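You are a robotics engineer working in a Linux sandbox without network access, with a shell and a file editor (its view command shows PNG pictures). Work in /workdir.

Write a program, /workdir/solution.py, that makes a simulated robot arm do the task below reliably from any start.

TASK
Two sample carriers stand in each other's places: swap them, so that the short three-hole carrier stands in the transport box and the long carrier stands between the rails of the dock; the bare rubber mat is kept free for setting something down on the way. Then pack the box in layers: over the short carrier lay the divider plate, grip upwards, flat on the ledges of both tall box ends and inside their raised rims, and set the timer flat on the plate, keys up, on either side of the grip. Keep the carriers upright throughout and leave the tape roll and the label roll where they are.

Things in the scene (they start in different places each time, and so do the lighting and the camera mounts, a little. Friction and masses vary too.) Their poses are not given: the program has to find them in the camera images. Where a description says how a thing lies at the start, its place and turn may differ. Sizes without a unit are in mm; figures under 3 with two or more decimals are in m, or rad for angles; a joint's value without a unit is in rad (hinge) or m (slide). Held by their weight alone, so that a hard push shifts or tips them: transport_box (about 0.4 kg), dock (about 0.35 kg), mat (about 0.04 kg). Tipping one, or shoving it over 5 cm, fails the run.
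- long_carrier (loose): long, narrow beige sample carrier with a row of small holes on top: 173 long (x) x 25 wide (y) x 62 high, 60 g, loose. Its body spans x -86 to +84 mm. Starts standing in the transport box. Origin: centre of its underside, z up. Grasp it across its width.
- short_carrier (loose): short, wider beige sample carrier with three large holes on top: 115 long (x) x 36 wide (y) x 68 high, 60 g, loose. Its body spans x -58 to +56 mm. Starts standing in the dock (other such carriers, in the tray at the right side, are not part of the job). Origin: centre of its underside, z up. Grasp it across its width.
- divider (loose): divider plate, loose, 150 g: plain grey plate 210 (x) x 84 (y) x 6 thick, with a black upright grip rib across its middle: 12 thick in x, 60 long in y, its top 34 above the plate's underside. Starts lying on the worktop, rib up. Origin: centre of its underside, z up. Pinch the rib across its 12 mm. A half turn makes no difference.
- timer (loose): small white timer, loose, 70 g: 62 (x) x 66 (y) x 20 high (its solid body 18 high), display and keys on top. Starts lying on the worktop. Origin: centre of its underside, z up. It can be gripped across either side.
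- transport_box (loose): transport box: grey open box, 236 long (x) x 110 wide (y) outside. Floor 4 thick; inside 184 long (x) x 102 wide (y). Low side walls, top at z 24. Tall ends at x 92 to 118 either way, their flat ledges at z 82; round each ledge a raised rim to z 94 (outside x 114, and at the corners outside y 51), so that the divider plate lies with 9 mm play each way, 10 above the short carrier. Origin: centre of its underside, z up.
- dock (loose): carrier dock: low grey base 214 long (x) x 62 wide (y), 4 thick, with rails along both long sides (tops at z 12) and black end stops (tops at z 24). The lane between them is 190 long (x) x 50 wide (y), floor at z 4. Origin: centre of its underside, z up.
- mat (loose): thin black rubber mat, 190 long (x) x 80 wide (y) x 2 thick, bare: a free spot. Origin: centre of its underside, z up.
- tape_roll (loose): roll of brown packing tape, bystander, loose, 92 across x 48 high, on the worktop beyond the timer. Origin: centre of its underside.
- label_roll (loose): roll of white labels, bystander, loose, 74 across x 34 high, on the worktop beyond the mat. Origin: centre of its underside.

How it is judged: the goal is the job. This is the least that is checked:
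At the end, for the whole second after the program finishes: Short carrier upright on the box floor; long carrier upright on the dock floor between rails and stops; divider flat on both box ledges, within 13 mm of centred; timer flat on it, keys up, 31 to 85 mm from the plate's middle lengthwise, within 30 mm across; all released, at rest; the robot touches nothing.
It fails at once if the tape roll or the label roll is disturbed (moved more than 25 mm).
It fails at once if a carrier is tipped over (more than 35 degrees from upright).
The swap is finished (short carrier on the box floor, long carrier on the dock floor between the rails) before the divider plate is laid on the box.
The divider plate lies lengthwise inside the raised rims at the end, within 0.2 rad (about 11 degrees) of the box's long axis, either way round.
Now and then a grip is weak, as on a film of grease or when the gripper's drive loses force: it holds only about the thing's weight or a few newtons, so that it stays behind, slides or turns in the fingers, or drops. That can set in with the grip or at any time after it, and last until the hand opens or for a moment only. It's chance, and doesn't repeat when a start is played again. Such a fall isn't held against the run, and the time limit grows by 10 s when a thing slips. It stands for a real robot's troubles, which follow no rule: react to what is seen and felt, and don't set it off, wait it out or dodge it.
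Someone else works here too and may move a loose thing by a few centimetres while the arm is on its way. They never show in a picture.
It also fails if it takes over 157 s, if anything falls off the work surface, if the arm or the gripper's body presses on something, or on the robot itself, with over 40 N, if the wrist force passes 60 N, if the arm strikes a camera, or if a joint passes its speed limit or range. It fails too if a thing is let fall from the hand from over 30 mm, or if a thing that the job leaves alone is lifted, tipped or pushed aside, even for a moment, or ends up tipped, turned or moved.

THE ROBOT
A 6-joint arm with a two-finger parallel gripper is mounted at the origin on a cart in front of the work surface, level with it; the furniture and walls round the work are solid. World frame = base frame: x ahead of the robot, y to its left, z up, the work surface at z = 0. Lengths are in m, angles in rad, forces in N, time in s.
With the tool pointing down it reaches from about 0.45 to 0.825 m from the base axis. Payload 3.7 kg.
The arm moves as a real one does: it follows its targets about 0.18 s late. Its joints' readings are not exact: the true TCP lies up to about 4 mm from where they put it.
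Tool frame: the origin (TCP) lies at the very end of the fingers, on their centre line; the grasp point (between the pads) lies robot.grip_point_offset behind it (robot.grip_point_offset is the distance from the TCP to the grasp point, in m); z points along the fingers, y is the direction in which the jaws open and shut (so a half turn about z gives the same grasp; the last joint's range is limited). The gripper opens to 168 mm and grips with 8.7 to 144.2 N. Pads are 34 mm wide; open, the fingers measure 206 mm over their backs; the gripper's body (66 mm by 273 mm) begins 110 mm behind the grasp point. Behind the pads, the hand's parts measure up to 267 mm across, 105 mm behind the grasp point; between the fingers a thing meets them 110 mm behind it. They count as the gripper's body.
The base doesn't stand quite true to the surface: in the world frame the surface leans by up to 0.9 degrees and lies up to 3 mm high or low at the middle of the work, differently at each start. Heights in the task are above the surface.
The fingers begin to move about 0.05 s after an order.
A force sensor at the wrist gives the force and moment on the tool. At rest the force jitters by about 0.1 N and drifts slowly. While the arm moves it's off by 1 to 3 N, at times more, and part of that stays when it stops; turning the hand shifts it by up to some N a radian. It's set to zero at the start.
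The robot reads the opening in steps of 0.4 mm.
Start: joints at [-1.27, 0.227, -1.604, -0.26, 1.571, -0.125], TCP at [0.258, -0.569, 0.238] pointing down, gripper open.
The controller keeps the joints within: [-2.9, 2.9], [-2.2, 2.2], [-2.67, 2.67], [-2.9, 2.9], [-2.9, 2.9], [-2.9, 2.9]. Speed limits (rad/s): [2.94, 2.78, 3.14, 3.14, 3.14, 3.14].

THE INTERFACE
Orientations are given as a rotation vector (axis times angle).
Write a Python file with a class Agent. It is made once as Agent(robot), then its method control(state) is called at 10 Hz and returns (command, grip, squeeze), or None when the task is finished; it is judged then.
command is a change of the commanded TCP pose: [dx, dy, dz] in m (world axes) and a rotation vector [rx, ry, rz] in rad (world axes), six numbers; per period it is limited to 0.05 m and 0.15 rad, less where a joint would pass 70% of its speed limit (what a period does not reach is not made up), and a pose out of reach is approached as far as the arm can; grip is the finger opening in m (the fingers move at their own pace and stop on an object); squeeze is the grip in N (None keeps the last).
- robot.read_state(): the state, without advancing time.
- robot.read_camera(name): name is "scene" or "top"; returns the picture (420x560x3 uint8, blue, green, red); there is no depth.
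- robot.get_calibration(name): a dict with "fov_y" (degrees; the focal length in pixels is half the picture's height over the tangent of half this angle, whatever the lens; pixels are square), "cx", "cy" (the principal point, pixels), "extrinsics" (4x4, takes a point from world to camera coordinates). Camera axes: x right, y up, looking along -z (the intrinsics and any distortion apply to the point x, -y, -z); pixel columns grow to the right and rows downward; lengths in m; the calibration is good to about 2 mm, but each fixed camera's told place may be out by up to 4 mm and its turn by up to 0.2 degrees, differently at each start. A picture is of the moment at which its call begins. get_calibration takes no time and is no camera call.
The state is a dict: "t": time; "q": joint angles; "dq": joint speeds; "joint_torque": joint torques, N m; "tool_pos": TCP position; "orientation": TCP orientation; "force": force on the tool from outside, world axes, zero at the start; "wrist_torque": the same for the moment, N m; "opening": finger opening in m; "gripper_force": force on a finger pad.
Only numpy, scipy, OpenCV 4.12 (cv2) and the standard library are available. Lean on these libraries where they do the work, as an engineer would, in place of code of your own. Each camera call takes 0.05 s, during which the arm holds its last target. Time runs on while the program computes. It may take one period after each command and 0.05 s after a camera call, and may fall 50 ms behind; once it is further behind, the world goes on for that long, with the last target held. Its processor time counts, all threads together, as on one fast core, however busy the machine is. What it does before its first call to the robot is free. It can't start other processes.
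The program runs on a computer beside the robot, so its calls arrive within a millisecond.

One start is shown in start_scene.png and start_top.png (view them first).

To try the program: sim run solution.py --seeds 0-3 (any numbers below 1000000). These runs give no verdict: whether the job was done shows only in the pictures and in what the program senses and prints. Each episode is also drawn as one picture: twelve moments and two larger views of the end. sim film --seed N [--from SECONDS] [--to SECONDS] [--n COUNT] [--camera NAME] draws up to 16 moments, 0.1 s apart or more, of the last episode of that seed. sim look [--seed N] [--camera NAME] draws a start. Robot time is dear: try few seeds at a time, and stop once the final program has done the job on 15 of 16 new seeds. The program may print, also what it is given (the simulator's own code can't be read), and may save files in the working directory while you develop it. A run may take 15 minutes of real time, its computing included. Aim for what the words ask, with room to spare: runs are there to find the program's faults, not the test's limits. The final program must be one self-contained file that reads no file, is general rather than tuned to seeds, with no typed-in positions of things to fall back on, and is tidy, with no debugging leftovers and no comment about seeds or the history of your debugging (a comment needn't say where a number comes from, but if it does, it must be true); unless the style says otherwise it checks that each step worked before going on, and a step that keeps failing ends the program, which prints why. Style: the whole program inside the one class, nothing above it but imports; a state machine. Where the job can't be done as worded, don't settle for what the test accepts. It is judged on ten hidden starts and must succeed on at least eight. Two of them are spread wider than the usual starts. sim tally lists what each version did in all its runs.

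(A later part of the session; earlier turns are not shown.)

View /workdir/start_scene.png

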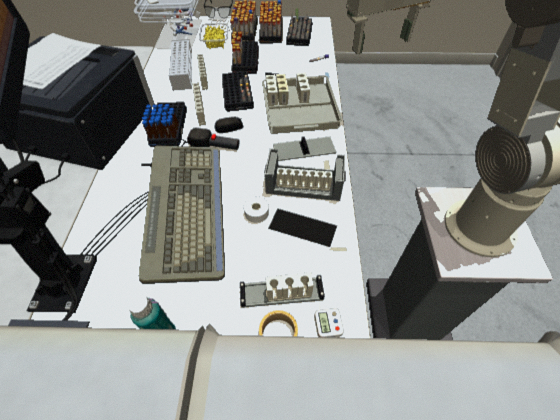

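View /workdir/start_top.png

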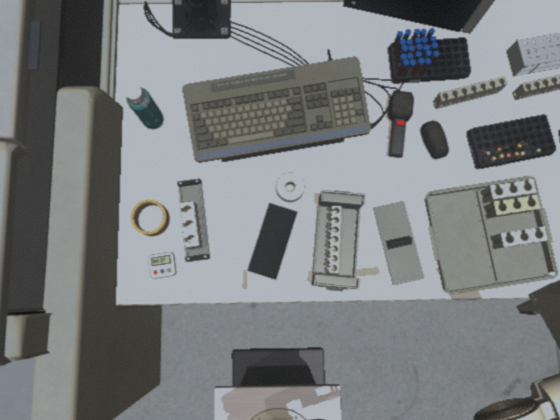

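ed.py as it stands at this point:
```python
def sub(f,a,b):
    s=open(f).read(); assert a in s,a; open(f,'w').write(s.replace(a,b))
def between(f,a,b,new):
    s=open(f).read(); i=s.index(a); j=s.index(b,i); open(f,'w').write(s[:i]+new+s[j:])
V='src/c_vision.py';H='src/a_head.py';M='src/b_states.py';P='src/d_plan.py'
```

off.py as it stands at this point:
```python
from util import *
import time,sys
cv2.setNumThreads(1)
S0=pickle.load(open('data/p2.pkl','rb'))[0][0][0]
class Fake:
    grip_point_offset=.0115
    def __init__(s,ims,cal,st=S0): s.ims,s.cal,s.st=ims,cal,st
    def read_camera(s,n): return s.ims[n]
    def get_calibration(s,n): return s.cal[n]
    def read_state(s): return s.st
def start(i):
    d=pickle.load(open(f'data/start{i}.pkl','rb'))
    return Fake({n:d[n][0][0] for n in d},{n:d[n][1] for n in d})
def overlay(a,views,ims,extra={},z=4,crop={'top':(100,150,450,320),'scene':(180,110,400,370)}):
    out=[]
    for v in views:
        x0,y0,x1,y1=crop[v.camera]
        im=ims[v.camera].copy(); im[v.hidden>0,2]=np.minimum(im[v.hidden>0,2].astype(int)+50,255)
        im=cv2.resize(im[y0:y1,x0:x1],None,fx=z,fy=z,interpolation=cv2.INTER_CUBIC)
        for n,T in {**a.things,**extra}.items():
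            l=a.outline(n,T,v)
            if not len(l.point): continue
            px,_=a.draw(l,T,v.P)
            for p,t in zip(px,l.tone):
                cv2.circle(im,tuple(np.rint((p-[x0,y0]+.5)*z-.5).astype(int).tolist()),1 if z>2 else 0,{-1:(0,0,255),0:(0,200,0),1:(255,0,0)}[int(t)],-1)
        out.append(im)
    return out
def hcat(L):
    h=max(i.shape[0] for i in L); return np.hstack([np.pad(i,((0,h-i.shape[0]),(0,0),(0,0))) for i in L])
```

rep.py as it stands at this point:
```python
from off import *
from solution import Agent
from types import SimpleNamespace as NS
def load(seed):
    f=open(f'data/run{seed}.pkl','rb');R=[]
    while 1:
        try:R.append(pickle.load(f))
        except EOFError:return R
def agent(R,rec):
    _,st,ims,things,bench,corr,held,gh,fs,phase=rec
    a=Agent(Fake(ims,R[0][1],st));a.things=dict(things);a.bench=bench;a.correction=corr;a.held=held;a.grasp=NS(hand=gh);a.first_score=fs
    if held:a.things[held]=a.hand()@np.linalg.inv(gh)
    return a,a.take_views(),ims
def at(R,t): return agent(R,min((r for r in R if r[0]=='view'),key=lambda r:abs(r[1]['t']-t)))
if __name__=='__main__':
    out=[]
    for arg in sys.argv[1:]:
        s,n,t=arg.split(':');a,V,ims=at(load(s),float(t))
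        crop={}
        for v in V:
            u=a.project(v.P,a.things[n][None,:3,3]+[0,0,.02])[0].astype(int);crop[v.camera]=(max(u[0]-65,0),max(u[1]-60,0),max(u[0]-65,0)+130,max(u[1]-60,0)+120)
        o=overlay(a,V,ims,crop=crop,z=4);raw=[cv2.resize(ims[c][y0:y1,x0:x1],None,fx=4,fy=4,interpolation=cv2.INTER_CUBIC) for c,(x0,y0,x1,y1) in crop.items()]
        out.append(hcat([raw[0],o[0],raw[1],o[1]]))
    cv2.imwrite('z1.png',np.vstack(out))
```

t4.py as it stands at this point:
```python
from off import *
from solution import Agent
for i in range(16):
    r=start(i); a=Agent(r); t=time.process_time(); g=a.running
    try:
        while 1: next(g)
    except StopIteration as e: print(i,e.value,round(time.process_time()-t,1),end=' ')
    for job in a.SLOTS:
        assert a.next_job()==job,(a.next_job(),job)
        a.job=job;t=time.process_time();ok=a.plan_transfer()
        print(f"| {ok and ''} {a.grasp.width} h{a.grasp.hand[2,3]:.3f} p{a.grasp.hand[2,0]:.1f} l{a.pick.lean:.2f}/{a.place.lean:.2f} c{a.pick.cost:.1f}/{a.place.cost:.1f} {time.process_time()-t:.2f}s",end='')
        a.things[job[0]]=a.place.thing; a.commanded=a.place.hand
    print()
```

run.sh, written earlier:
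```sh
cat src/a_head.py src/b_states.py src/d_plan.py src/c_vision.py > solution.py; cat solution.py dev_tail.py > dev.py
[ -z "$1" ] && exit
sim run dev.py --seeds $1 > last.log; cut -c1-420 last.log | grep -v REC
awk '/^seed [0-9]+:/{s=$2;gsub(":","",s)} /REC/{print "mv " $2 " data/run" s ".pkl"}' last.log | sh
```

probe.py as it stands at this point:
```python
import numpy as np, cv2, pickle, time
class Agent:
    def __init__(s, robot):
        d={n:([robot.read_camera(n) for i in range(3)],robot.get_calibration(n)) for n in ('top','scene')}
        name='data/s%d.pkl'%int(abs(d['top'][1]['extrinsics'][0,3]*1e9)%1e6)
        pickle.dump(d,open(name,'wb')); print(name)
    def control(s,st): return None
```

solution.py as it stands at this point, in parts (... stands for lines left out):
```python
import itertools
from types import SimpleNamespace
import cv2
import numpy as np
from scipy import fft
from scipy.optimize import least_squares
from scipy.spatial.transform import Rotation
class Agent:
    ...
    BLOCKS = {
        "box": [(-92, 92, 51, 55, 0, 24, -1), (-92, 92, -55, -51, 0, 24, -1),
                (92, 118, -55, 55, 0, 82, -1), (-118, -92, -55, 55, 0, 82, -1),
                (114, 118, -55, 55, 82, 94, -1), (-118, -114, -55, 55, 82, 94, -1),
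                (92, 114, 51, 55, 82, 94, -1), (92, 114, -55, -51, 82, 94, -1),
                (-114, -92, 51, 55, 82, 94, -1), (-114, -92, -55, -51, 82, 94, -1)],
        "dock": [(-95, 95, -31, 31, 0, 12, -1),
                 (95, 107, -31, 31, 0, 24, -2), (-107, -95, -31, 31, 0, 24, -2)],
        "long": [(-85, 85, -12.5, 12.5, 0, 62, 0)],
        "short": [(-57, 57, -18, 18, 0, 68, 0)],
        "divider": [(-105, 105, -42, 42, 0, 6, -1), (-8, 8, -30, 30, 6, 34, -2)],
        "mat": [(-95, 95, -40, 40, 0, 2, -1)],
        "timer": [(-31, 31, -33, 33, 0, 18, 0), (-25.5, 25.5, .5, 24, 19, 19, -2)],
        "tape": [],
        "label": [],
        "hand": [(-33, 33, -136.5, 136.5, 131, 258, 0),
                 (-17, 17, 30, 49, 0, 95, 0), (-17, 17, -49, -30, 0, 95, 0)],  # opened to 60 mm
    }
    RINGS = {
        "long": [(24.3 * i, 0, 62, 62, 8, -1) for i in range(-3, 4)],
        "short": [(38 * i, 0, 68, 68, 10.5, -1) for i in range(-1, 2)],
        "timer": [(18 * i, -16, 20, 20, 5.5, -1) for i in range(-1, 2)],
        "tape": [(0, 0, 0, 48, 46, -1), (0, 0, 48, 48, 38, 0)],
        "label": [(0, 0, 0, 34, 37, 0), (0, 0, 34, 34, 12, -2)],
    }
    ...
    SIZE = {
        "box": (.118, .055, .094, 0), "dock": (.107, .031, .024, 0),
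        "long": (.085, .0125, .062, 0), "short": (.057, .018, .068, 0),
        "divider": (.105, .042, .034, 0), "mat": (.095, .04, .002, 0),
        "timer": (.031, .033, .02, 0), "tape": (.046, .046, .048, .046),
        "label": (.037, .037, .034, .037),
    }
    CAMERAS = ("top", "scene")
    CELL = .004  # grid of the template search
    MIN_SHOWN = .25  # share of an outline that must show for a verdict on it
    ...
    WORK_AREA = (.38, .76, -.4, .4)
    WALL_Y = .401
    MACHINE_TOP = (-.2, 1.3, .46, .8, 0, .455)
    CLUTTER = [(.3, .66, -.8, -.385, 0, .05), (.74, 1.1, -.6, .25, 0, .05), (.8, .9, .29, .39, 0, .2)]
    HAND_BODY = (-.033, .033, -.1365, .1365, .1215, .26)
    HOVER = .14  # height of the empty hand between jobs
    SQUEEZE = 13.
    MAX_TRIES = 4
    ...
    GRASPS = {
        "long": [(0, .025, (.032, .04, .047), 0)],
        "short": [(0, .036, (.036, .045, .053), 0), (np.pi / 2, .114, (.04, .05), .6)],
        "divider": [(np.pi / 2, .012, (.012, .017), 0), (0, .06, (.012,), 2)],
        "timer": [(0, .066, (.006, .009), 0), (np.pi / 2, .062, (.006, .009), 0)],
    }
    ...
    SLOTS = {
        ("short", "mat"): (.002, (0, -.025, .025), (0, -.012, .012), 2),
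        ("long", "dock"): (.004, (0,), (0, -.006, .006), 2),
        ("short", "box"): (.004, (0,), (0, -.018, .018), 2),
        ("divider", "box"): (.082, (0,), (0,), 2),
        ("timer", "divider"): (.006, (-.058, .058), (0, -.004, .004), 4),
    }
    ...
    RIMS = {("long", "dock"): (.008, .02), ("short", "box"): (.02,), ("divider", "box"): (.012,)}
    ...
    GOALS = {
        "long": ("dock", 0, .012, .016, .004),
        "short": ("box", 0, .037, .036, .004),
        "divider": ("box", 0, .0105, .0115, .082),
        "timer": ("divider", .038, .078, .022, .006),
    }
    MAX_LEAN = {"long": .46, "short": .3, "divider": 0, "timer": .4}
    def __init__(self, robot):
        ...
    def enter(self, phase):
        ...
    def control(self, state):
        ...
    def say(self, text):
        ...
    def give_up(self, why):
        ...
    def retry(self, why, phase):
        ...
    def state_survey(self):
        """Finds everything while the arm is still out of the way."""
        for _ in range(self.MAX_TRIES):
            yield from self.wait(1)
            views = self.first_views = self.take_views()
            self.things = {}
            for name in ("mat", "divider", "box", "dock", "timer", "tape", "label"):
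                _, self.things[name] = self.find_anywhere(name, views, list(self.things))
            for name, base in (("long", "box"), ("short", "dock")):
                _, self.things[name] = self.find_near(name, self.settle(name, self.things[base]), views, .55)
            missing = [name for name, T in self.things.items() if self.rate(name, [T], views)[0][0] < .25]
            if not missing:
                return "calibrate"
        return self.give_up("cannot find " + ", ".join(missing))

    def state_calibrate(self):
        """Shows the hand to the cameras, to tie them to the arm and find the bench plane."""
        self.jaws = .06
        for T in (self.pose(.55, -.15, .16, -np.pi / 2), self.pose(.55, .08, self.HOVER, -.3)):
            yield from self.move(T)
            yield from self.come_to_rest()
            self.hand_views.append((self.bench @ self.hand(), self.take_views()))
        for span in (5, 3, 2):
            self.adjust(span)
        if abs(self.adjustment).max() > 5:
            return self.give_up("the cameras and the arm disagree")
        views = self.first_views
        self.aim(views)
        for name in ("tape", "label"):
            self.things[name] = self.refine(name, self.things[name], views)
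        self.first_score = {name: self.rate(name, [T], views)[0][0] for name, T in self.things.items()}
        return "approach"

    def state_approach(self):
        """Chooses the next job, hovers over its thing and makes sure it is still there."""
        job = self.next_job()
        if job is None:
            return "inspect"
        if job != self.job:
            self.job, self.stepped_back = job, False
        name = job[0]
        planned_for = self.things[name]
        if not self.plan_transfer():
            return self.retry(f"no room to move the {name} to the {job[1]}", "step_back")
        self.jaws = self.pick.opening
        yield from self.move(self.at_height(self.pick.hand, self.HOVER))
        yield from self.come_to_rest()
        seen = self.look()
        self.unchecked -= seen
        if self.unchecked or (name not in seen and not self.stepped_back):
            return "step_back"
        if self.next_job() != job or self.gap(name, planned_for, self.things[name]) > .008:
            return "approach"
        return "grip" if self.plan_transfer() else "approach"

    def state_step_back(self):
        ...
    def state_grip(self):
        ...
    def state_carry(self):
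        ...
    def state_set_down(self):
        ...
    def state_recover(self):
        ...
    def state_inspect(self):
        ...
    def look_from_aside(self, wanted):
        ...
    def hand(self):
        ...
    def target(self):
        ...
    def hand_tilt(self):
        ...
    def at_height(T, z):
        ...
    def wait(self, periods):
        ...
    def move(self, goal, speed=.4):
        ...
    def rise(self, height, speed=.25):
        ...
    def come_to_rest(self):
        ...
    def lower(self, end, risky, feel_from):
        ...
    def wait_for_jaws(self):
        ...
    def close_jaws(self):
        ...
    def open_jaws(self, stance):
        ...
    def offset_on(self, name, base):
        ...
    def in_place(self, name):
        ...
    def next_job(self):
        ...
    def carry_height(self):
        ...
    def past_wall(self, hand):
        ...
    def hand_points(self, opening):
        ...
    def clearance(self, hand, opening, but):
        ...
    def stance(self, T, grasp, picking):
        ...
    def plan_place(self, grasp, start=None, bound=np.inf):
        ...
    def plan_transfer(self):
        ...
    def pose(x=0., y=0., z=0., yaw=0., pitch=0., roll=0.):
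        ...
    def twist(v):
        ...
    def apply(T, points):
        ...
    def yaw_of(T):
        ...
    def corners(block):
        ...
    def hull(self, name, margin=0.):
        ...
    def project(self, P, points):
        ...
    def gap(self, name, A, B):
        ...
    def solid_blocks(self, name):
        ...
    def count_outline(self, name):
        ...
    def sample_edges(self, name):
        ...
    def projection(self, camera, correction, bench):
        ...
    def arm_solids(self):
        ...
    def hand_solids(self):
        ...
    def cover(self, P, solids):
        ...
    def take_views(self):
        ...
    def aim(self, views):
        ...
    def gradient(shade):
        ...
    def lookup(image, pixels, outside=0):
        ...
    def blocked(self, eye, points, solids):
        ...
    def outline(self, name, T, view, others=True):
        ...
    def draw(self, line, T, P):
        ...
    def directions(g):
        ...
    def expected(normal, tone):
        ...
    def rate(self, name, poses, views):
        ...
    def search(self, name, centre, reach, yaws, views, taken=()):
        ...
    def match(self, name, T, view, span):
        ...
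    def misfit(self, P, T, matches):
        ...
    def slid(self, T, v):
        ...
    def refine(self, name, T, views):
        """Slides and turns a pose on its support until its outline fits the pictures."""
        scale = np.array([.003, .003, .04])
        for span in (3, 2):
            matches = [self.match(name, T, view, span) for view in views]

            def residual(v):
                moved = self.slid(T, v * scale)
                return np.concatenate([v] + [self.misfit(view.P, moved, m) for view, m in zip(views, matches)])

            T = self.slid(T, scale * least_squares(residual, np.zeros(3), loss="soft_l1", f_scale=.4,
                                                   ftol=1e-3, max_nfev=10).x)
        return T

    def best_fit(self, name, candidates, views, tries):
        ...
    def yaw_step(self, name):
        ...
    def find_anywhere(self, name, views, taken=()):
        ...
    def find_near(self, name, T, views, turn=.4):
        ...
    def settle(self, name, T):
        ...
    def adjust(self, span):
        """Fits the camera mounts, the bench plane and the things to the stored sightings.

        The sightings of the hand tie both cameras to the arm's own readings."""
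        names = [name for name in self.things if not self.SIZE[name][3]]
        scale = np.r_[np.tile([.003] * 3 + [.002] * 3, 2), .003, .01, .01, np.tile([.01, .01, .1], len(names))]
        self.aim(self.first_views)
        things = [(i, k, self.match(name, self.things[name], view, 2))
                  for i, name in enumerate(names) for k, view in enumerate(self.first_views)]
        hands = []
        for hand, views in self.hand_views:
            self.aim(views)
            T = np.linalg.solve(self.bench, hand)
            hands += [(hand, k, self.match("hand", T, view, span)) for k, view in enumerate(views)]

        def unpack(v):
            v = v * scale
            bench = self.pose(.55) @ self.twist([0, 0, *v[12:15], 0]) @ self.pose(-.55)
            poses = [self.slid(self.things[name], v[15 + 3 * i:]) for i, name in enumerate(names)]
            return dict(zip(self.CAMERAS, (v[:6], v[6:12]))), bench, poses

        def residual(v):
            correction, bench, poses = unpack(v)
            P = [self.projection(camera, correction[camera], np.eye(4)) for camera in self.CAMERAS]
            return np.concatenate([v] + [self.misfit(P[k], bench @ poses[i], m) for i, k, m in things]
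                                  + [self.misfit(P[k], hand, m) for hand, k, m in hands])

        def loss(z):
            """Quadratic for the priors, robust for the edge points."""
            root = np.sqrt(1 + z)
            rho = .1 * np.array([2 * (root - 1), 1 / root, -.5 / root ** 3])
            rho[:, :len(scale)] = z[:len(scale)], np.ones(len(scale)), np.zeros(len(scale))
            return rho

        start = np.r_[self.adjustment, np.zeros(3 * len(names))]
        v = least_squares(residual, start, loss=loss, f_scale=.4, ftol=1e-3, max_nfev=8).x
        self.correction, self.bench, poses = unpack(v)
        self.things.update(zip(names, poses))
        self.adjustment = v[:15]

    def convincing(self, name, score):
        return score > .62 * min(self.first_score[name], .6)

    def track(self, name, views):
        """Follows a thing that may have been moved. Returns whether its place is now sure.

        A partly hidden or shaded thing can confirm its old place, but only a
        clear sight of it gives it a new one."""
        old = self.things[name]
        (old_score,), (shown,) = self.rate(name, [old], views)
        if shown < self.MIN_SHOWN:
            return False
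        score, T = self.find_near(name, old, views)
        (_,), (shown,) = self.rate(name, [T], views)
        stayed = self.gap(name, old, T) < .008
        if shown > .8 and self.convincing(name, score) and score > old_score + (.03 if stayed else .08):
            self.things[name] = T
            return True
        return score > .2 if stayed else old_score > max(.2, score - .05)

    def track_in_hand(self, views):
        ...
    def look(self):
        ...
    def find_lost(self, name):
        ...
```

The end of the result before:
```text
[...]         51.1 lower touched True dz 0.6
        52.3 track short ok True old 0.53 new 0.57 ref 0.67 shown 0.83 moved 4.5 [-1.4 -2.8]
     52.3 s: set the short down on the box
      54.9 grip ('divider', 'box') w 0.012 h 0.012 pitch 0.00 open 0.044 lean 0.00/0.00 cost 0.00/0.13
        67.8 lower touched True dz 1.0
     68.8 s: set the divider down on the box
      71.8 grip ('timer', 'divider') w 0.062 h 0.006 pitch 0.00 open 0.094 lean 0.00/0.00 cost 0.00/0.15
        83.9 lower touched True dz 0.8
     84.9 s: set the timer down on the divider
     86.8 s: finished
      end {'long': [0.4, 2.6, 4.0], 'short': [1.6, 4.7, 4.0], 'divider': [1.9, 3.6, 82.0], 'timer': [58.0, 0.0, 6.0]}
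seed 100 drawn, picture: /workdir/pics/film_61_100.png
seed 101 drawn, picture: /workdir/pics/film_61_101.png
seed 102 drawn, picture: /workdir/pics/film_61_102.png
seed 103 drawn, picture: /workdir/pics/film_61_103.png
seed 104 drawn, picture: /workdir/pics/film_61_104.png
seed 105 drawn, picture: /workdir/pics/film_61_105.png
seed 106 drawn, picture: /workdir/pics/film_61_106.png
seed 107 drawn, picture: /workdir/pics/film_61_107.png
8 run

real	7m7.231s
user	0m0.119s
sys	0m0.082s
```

```bash
cd /workdir; export OMP_NUM_THREADS=1 OPENBLAS_NUM_THREADS=1
sed -i 's/for i in range(3)/for i in range(1)/' probe.py
sim run probe.py --seeds 16-79 | grep -E "^seed [0-9]+:|data" | paste - - | awk '{gsub(":","",$2); print "mv " $NF " data/start" $2 ".pkl"}' | sh
python3 - <<'E'
from ed import *
sub(M,'''            for name, base in (("long", "box"), ("short", "dock")):
                _, self.things[name] = self.find_near(name, self.settle(name, self.things[base]), views, .55)
            missing = [name for name, T in self.things.items() if self.rate(name, [T], views)[0][0] < .25]
            if not missing:
                return "calibrate"
''','''            for name, base in (("long", "box"), ("short", "dock")):
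                _, self.things[name] = self.find_near(name, self.settle(name, self.things[base]), views[:1], .55)
            self.adjust(3)
            self.refit()
            missing = [name for name, score in self.first_score.items() if score < .3]
            if not missing:
                return "calibrate"
''')
sub(M,'self.find_anywhere(name, views, list(self.things))','self.find_anywhere(name, views[:1], list(self.things))')
between(M,'''        views = self.first_views
        self.aim(views)''','        return "approach"','        self.refit()\n')
sub(V,'''        things = [(i, k, self.match(name, self.things[name], view, 2))''','''        things = [(i, k, self.match(name, self.things[name], view, min(span, 3)))''')
sub(M,'''            self.adjust(3)
''','''            for span in (3, 2):
                self.adjust(span)
''')
sub(V,'''    def track(self''','''    def refit(self):
        """Fits every thing to the first pictures afresh, and notes how well it can fit."""
        views = self.first_views
        self.aim(views)
        for name, T in self.things.items():
            fits = [(self.rate(name, [T], views)[0][0], T), self.find_near(name, T, views, .1)]
            self.first_score[name], self.things[name] = max(fits, key=lambda fit: fit[0])

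    def track(self''')
E
sh run.sh
cat > t4.py <<'E'
from off import *
from solution import Agent
from multiprocessing import Pool
def one(i):
    if i<100: r=start(i)
    else:
        from rep import load
        R=load(i);v=next(x for x in R if x[0]=='view');r=Fake(v[2],R[0][1])
    a=Agent(r); t=time.process_time(); g=a.running
    try:
        while 1: next(g)
    except StopIteration as e: o=f"{i} {e.value[:3]} {time.process_time()-t:.1f} "+' '.join(f'{n[:2]}{s*100:.0f}' for n,s in a.first_score.items())+f" dock {a.things['dock'][1,3]:.3f} box {a.things['box'][1,3]:.3f}"
    pic=overlay(a,a.first_views,r.ims,z=1,crop={'top':(100,140,450,320),'scene':(180,110,400,370)})[0]
    for job in a.SLOTS:
        if a.next_job()!=job: o+=f' WRONG {a.next_job()}';break
        a.job=job;t=time.process_time();ok=a.plan_transfer()
        if not ok: o+=f' NOPLAN {job}';break
        if a.pick.cost+a.place.cost>.5 or a.grasp.hand[2,0] or a.grasp.width==.06 or time.process_time()-t>.5: o+=f" | {job[0]} {a.grasp.width} h{a.grasp.hand[2,3]:.3f} p{a.grasp.hand[2,0]:.1f} l{a.pick.lean:.2f}/{a.place.lean:.2f} c{a.pick.cost:.1f}/{a.place.cost:.1f} {time.process_time()-t:.1f}s"
        a.things[job[0]]=a.place.thing; a.commanded=a.place.hand
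    return o,pic
res=Pool(4).map(one,list(range(80))+[105])
for o,_ in res:print(o)
p=[x[1] for x in res[16:80]]
cv2.imwrite('z1.png',np.vstack([np.hstack(p[k:k+6]) for k in range(0,60,6)]))
E
python3 t4.py
```

View /workdir/z1.png

```text
  0.0 s: giving up: cannot find box
0 cal 4.6 ma94 di84 bo64 do73 ti78 ta79 la68 lo63 sh59 dock 0.300 box -0.162 | long 0.025 h0.040 p0.0 l0.00/0.18 c0.0/3.1 0.2s
1 cal 4.3 ma94 di93 bo58 do62 ti74 ta82 la74 lo73 sh55 dock 0.338 box 0.016 | long 0.025 h0.047 p0.0 l0.00/0.36 c0.0/5.9 0.2s
2 cal 3.7 ma93 di91 bo66 do73 ti76 ta75 la69 lo66 sh64 dock -0.168 box 0.166
3 cal 3.9 ma94 di90 bo70 do76 ti75 ta80 la77 lo67 sh60 dock -0.079 box 0.198
4 cal 4.4 ma92 di85 bo74 do73 ti75 ta71 la48 lo58 sh57 dock -0.213 box 0.187
5 cal 3.6 ma94 di93 bo71 do63 ti70 ta87 la54 lo54 sh62 dock 0.134 box -0.310
6 cal 4.1 ma94 di86 bo69 do72 ti71 ta81 la55 lo70 sh45 dock 0.096 box -0.290
7 cal 4.2 ma94 di85 bo60 do72 ti75 ta85 la60 lo61 sh57 dock 0.251 box -0.003
8 cal 3.7 ma93 di91 bo69 do75 ti74 ta81 la62 lo67 sh55 dock -0.003 box -0.303
9 cal 4.9 ma92 di84 bo62 do74 ti66 ta78 la54 lo63 sh50 dock 0.134 box -0.017
10 cal 3.7 ma94 di90 bo69 do72 ti72 ta81 la67 lo63 sh58 dock -0.165 box 0.298 | long 0.025 h0.034 p-0.2 l0.09/0.00 c1.4/0.0 0.1s | timer 0.062 h0.006 p0.0 l0.00/0.23 c0.0/0.6 0.4s
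11 cal 3.7 ma93 di91 bo42 do69 ti69 ta71 la75 lo70 sh69 dock 0.306 box 0.173 | long 0.025 h0.040 p0.0 l0.00/0.23 c0.0/3.8 0.2s
12 cal 4.7 ma92 di91 bo63 do76 ti72 ta82 la45 lo62 sh58 dock -0.166 box -0.037
13 cal 4.3 ma94 di87 bo67 do63 ti74 ta85 la73 lo71 sh55 dock 0.178 box -0.285
14 cal 3.6 ma94 di85 bo64 do69 ti74 ta83 la69 lo73 sh64 dock -0.329 box 0.270 | long 0.025 h0.034 p0.2 l0.01/0.00 c0.2/0.1 0.0s
15 cal 3.9 ma93 di91 bo69 do78 ti69 ta83 la52 lo62 sh59 dock -0.318 box -0.064
16 cal 3.8 ma94 di92 bo55 do66 ti73 ta84 la51 lo66 sh55 dock -0.257 box -0.006
17 cal 3.6 ma92 di91 bo55 do65 ti72 ta75 la57 lo65 sh59 dock -0.311 box -0.002
18 cal 4.8 ma94 di91 bo59 do72 ti74 ta85 la66 lo61 sh54 dock -0.300 box -0.153
19 cal 4.2 ma93 di90 bo71 do73 ti73 ta83 la69 lo65 sh58 dock -0.020 box -0.283
20 cal 3.5 ma92 di87 bo33 do70 ti72 ta74 la66 lo67 sh53 dock -0.203 box -0.025
21 cal 4.0 ma94 di92 bo60 do65 ti70 ta81 la63 lo70 sh65 dock -0.140 box 0.308 | long 0.025 h0.032 p0.0 l0.17/0.00 c2.6/0.0 0.1s | timer 0.062 h0.006 p0.0 l0.00/0.27 c1.1/0.7 0.3s
22 cal 3.9 ma93 di88 bo55 do67 ti73 ta85 la62 lo67 sh57 dock -0.204 box -0.040
23 cal 3.5 ma94 di85 bo60 do55 ti70 ta65 la75 lo72 sh69 dock 0.141 box 0.308 | long 0.025 h0.047 p0.0 l0.33/0.00 c5.3/0.0 0.1s | timer 0.066 h0.006 p0.0 l0.00/0.27 c0.0/0.8 0.6s
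24 cal 3.5 ma94 di81 bo69 do69 ti73 ta85 la50 lo68 sh55 dock 0.166 box -0.157
25 cal 4.0 ma93 di86 bo44 do74 ti74 ta68 la70 lo68 sh52 dock 0.009 box -0.152
26 cal 3.8 ma93 di87 bo60 do75 ti75 ta83 la60 lo70 sh63 dock -0.059 box 0.074
27 cal 3.9 ma94 di88 bo68 do58 ti76 ta74 la67 lo76 sh57 dock 0.120 box 0.306 | long 0.025 h0.040 p0.0 l0.21/0.00 c3.4/0.0 0.1s | timer 0.066 h0.006 p0.0 l0.00/0.27 c0.0/0.7 0.4s
28 cal 3.6 ma93 di91 bo63 do66 ti74 ta82 la59 lo63 sh61 dock -0.105 box 0.147
29 cal 3.3 ma92 di83 bo57 do73 ti71 ta81 la61 lo63 sh59 dock 0.110 box -0.010
30 cal 3.3 ma92 di90 bo66 do63 ti72 ta75 la68 lo71 sh64 dock 0.117 box -0.150
31 cal 3.2 ma94 di87 bo73 do75 ti74 ta77 la68 lo62 sh55 dock 0.020 box -0.266
32 cal 3.5 ma94 di86 bo72 do62 ti72 ta85 la56 lo62 sh60 dock 0.283 box -0.173 | long 0.025 h0.032 p0.0 l0.00/0.09 c0.0/1.6 0.1s
33 cal 7.2 ma94 di86 bo44 do72 ti75 ta78 la62 lo74 sh62 dock 0.333 box -0.007 | long 0.025 h0.040 p0.0 l0.00/0.35 c0.0/5.7 0.2s
34 cal 3.8 ma94 di89 bo64 do72 ti72 ta82 la64 lo67 sh61 dock -0.121 box 0.139
35 cal 3.9 ma93 di90 bo67 do77 ti70 ta78 la61 lo61 sh56 dock -0.203 box -0.322
36 cal 3.5 ma93 di92 bo70 do71 ti74 ta77 la54 lo76 sh61 dock -0.334 box 0.153
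37 cal 4.0 ma94 di89 bo60 do62 ti73 ta83 la51 lo64 sh54 dock 0.163 box 0.022
38 cal 3.9 ma94 di89 bo67 do68 ti75 ta78 la56 lo67 sh56 dock 0.063 box -0.218
39 cal 3.8 ma94 di92 bo69 do75 ti70 ta78 la56 lo68 sh56 dock 0.042 box -0.294
40 cal 3.5 ma94 di87 bo69 do71 ti72 ta77 la61 lo57 sh56 dock 0.329 box 0.180 | long 0.025 h0.040 p0.0 l0.00/0.33 c0.0/5.5 0.2s
41 cal 3.1 ma93 di90 bo62 do73 ti67 ta77 la70 lo66 sh60 dock 0.178 box 0.040
42 cal 4.0 ma92 di88 bo63 do70 ti72 ta81 la51 lo61 sh54 dock 0.187 box 0.049
43 cal 3.9 ma94 di90 bo72 do70 ti68 ta80 la65 lo78 sh60 dock -0.339 box 0.276 | long 0.025 h0.047 p0.0 l0.20/0.00 c3.1/0.2 0.1s
44 cal 3.7 ma94 di93 bo57 do68 ti69 ta80 la72 lo74 sh63 dock -0.134 box 0.293 | long 0.025 h0.040 p0.0 l0.20/0.00 c3.1/0.0 0.0s | timer 0.066 h0.006 p0.0 l0.00/0.18 c0.0/0.5 0.2s
45 cal 3.8 ma94 di89 bo57 do60 ti67 ta63 la66 lo73 sh62 dock 0.129 box 0.282 | long 0.025 h0.040 p0.0 l0.18/0.00 c2.9/0.0 0.1s | timer 0.066 h0.006 p0.0 l0.00/0.12 c0.0/0.5 0.2s
46 cal 3.2 ma90 di87 bo52 do74 ti71 ta84 la62 lo71 sh58 dock 0.169 box -0.161
47 cal 3.1 ma94 di92 bo67 do70 ti71 ta85 la53 lo56 sh66 dock -0.341 box 0.130 | timer 0.066 h0.008 p0.2 l0.00/0.00 c0.0/0.1 0.0s
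48 cal 3.5 ma94 di88 bo57 do70 ti73 ta76 la64 lo60 sh60 dock -0.317 box -0.026
49 cal 3.6 ma94 di90 bo63 do70 ti73 ta81 la60 lo67 sh66 dock -0.253 box -0.073 | timer 0.062 h0.008 p0.2 l0.00/0.00 c0.0/0.2 0.1s
50 cal 4.2 ma91 di91 bo56 do69 ti77 ta64 la73 lo71 sh59 dock 0.300 box -0.007 | long 0.025 h0.040 p0.0 l0.00/0.18 c0.0/3.0 0.1s
51 cal 3.6 ma94 di86 bo61 do67 ti78 ta81 la56 lo68 sh58 dock -0.274 box 0.066
52 don 15.9 ma93 di89 bo25 do69 ti70 ta68 la67 lo66 sh65 dock 0.288 box -0.183 | long 0.025 h0.032 p0.0 l0.00/0.14 c0.0/2.3 0.2s
53 cal 4.2 ma94 di92 bo74 do72 ti74 ta79 la69 lo73 sh48 dock 0.149 box 0.296 | long 0.025 h0.049 p0.2 l0.21/0.00 c3.4/0.0 0.1s | timer 0.062 h0.006 p0.0 l0.00/0.20 c0.0/0.6 0.4s
54 cal 4.1 ma94 di91 bo74 do71 ti72 ta80 la59 lo70 sh54 dock -0.218 box 0.310 | long 0.025 h0.040 p0.0 l0.23/0.00 c3.6/0.0 0.0s | timer 0.066 h0.006 p0.0 l0.00/0.30 c1.2/0.6 0.4s
55 cal 3.9 ma94 di92 bo69 do72 ti73 ta85 la61 lo68 sh56 dock -0.311 box -0.167
56 cal 3.5 ma93 di74 bo53 do68 ti75 ta67 la74 lo80 sh62 dock 0.246 box -0.085
57 cal 4.1 ma90 di93 bo70 do74 ti75 ta72 la62 lo66 sh51 dock 0.341 box 0.111 | long 0.025 h0.040 p0.0 l0.00/0.39 c0.0/6.4 0.2s
58 cal 4.2 ma94 di92 bo65 do59 ti73 ta79 la67 lo72 sh61 dock 0.089 box 0.295 | long 0.025 h0.032 p0.0 l0.10/0.00 c1.7/0.0 0.0s | timer 0.066 h0.006 p0.0 l0.00/0.27 c0.0/0.6 0.2s
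59 cal 3.5 ma94 di92 bo68 do71 ti77 ta80 la53 lo64 sh58 dock 0.268 box -0.167
60 cal 3.3 ma94 di91 bo44 do63 ti77 ta75 la71 lo77 sh71 dock 0.301 box 0.002 | long 0.025 h0.032 p0.0 l0.00/0.21 c0.0/3.5 0.1s
61 cal 3.7 ma94 di90 bo58 do71 ti76 ta83 la56 lo59 sh65 dock -0.339 box -0.036
62 cal 3.5 ma93 di90 bo67 do69 ti74 ta81 la53 lo66 sh59 dock 0.017 box 0.281
63 cal 3.5 ma94 di83 bo69 do67 ti74 ta74 la65 lo74 sh62 dock -0.161 box 0.310 | long 0.025 h0.032 p0.0 l0.23/0.00 c3.6/0.0 0.1s | timer 0.062 h0.006 p0.0 l0.00/0.32 c0.0/0.7 0.5s
64 cal 3.9 ma94 di91 bo72 do76 ti63 ta86 la55 lo65 sh60 dock 0.060 box -0.307
65 cal 3.5 ma93 di79 bo56 do75 ti70 ta66 la69 lo74 sh56 dock -0.311 box 0.311 | long 0.025 h0.040 p0.0 l0.24/0.00 c3.8/0.0 0.1s | timer 0.066 h0.006 p0.0 l0.00/0.30 c0.1/0.7 0.4s
66 cal 4.0 ma94 di90 bo64 do71 ti76 ta82 la60 lo68 sh60 dock 0.271 box -0.160
67 cal 3.8 ma94 di90 bo63 do67 ti77 ta75 la73 lo78 sh60 dock -0.055 box 0.139
68 cal 4.2 ma93 di78 bo44 do66 ti73 ta76 la70 lo78 sh61 dock -0.305 box 0.066
69 cal 4.1 ma93 di90 bo69 do71 ti76 ta79 la63 lo62 sh56 dock 0.272 box -0.316
70 cal 4.6 ma94 di90 bo49 do62 ti70 ta66 la74 lo72 sh68 dock -0.284 box 0.133
71 cal 4.0 ma94 di88 bo73 do69 ti73 ta71 la61 lo77 sh66 dock -0.178 box 0.293 | long 0.025 h0.047 p0.0 l0.27/0.00 c4.3/0.0 0.1s
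72 cal 4.4 ma94 di90 bo67 do63 ti75 ta69 la64 lo71 sh57 dock 0.254 box -0.165
73 cal 4.9 ma94 di90 bo58 do72 ti73 ta81 la66 lo73 sh66 dock -0.097 box 0.049
74 cal 4.3 ma94 di81 bo55 do73 ti72 ta78 la69 lo70 sh57 dock 0.319 box 0.177 | long 0.025 h0.040 p0.0 l0.00/0.29 c0.0/4.7 0.3s
75 cal 4.1 ma94 di91 bo70 do80 ti70 ta84 la74 lo73 sh56 dock -0.014 box 0.168
76 cal 4.4 ma94 di90 bo65 do60 ti73 ta80 la72 lo72 sh65 dock -0.017 box -0.301 | timer 0.066 h0.008 p0.2 l0.00/0.00 c0.1/0.1 0.1s
77 cal 3.7 ma94 di91 bo62 do65 ti71 ta72 la67 lo66 sh59 dock 0.147 box -0.298 | timer 0.066 h0.008 p0.2 l0.00/0.00 c0.1/0.1 0.0s
78 cal 4.5 ma94 di87 bo73 do68 ti68 ta80 la53 lo66 sh50 dock 0.145 box 0.300 | long 0.025 h0.040 p0.0 l0.26/0.00 c4.1/0.0 0.1s | timer 0.062 h0.006 p0.0 l0.00/0.23 c0.0/0.8 0.4s
79 cal 4.3 ma93 di90 bo67 do70 ti73 ta82 la59 lo68 sh60 dock 0.330 box -0.295 | long 0.025 h0.047 p0.0 l0.00/0.33 c0.0/5.4 0.2s
105 cal 4.8 ma91 di86 bo58 do53 ti67 ta72 la55 lo48 sh50 dock -0.281 box -0.017
```

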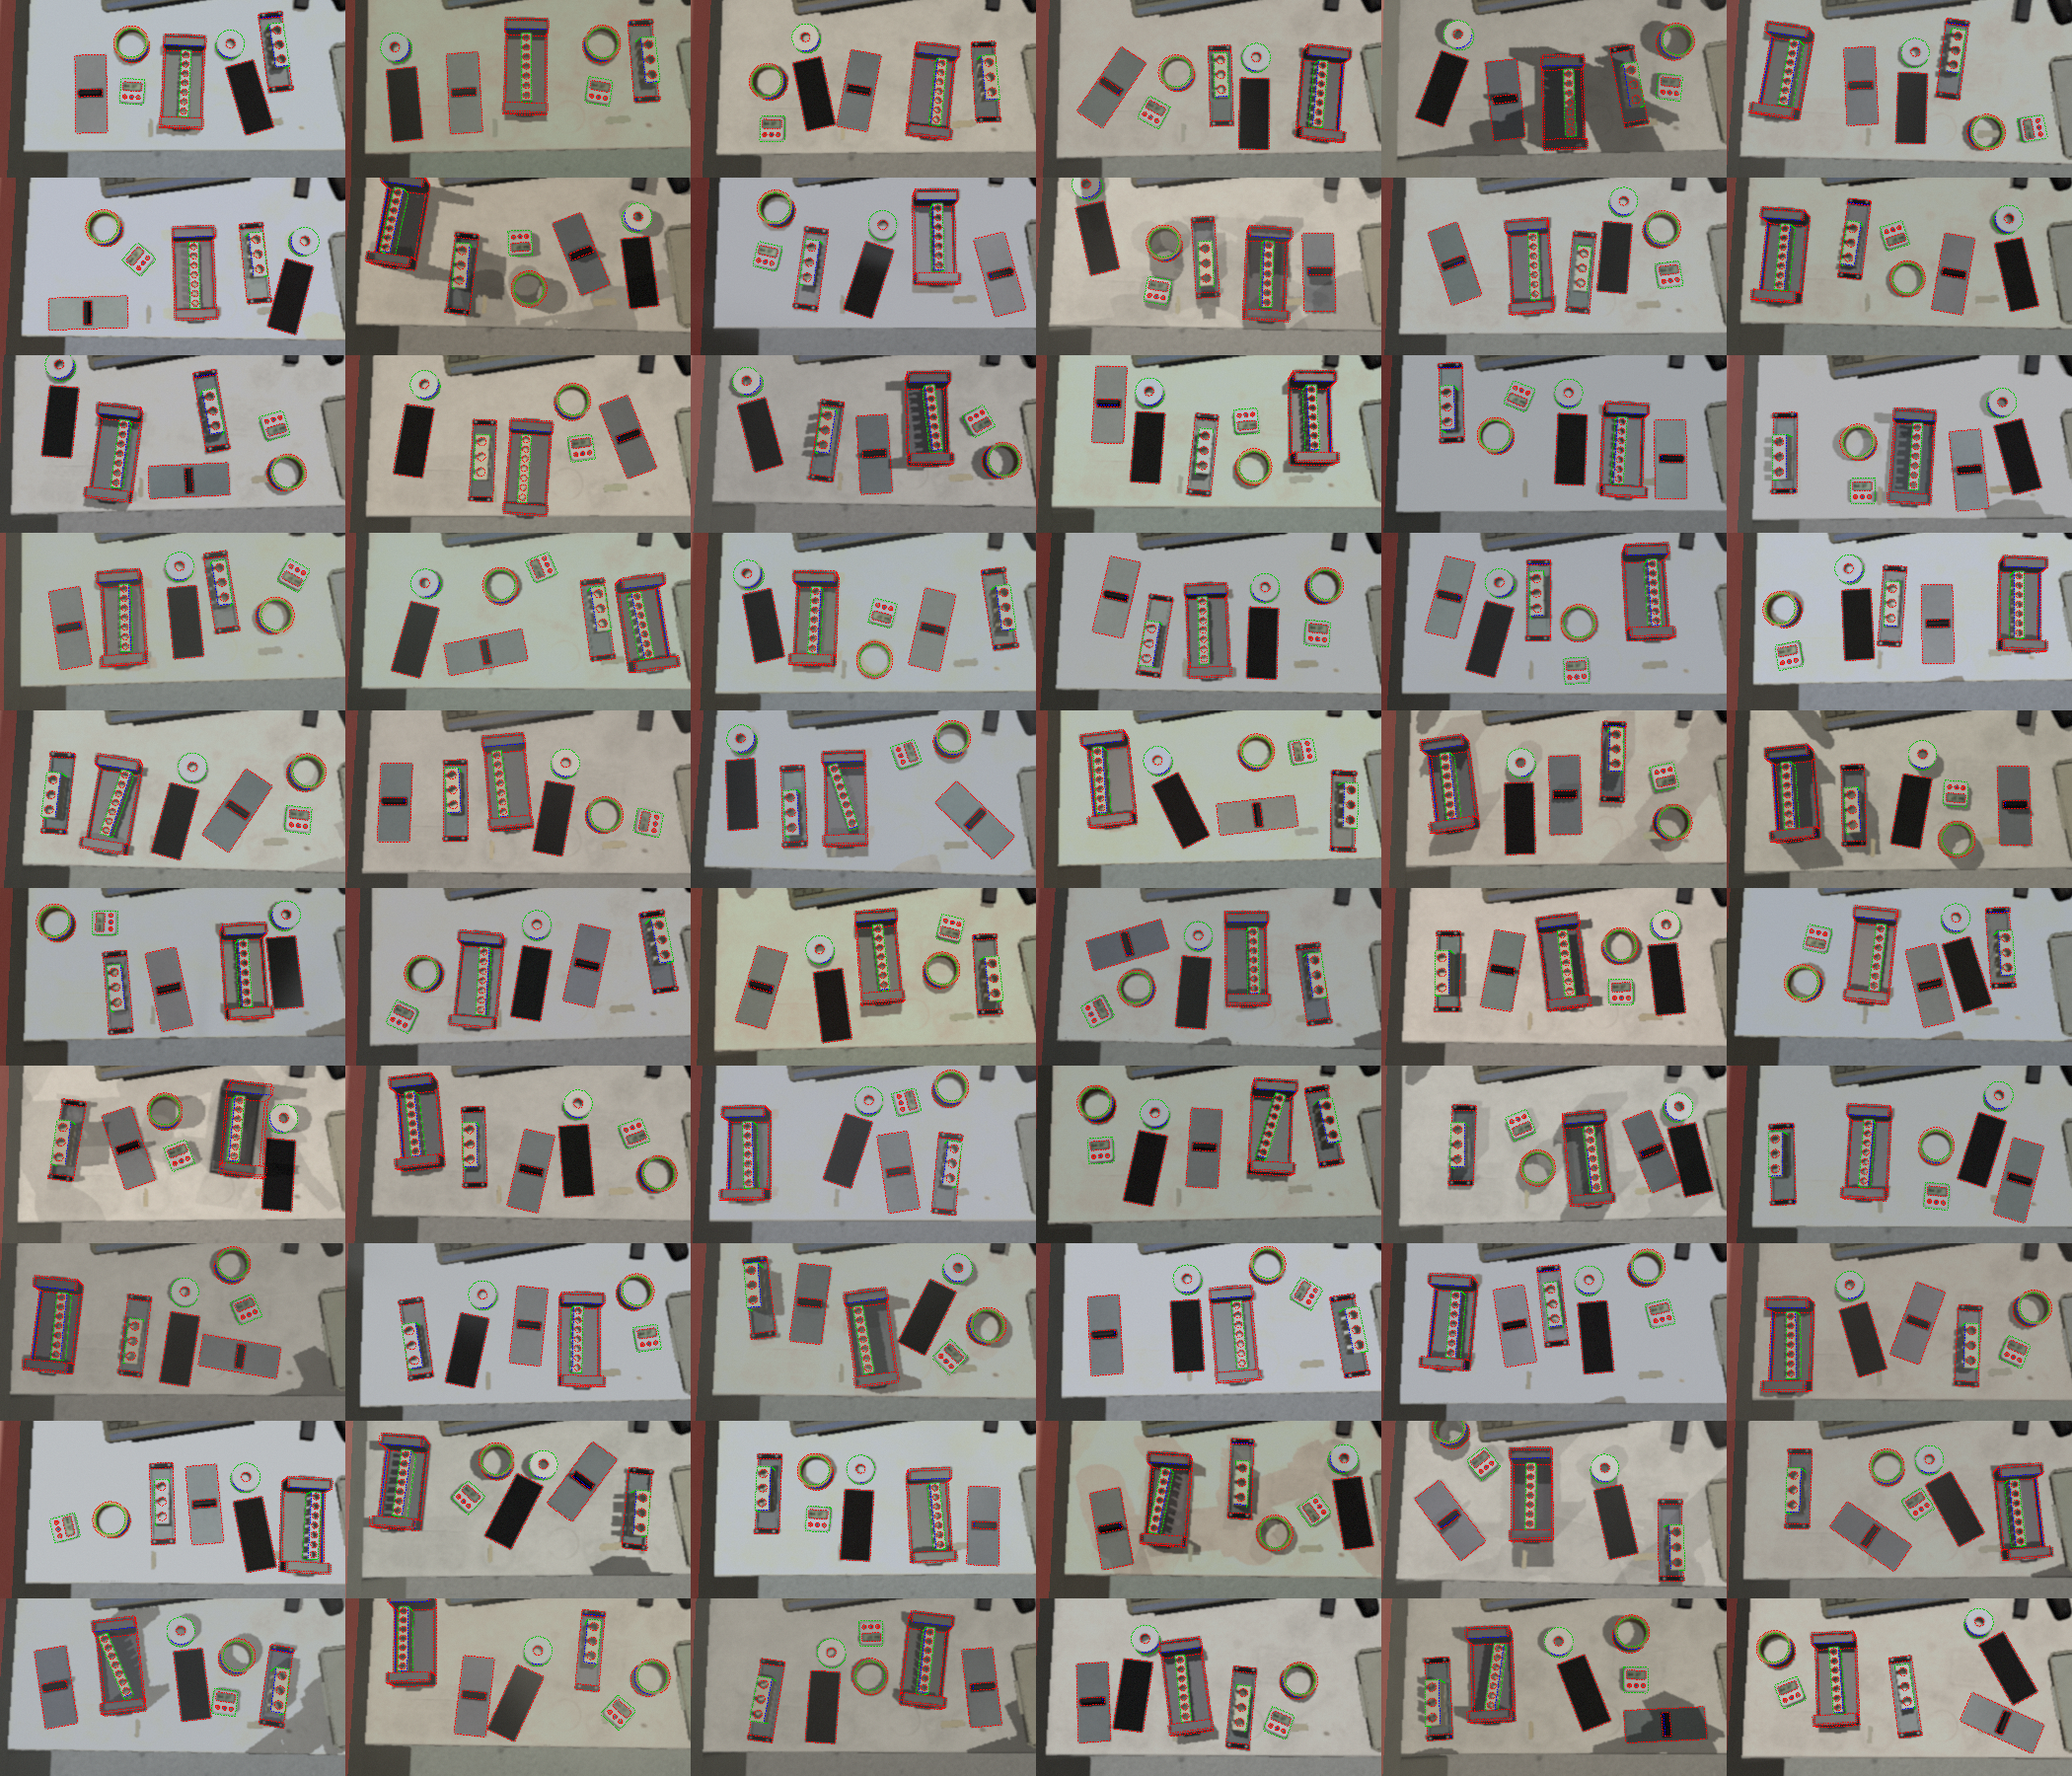

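```bash
cd /workdir; export OMP_NUM_THREADS=1 OPENBLAS_NUM_THREADS=1
cat > t8.py <<'E'
from off import *
from solution import Agent
Agent.MAX_TRIES=1
out=[]
for i in map(int,sys.argv[1:]):
    r=start(i); a=Agent(r); list(a.running); V=a.first_views;crop={}
    print(i,a.first_score['box'],[a.rate('box',[a.things['box']],[v])[0] for v in V])
    for v in V:
        u=a.project(v.P,a.things['box'][None,:3,3]+[0,0,.04])[0].astype(int);crop[v.camera]=(u[0]-60,u[1]-58,u[0]+60,u[1]+58)
    o=overlay(a,V,r.ims,crop=crop,z=4);raw=[cv2.resize((255*(r.ims[c][y0:y1,x0:x1]/255)**.7).astype('u1'),None,fx=4,fy=4,interpolation=cv2.INTER_CUBIC) for c,(x0,y0,x1,y1) in crop.items()]
    out.append(hcat([raw[0],o[0],raw[1],o[1]]))
cv2.imwrite('z1.png',np.vstack(out))
E
python3 t8.py 52 20 33 11
```

View /workdir/z1.png

```text
  0.0 s: giving up: cannot find box
52 0.24736276837268625 [array([0.11317367]), array([0.36679309])]
20 0.32648220779374487 [array([0.21563801]), array([0.42992578])]
  0.0 s: giving up: cannot find box, tape
33 0.15549530372146625 [array([0.11929772]), array([0.18877957])]
11 0.42144680586120775 [array([0.42102178]), array([0.41117617])]
```

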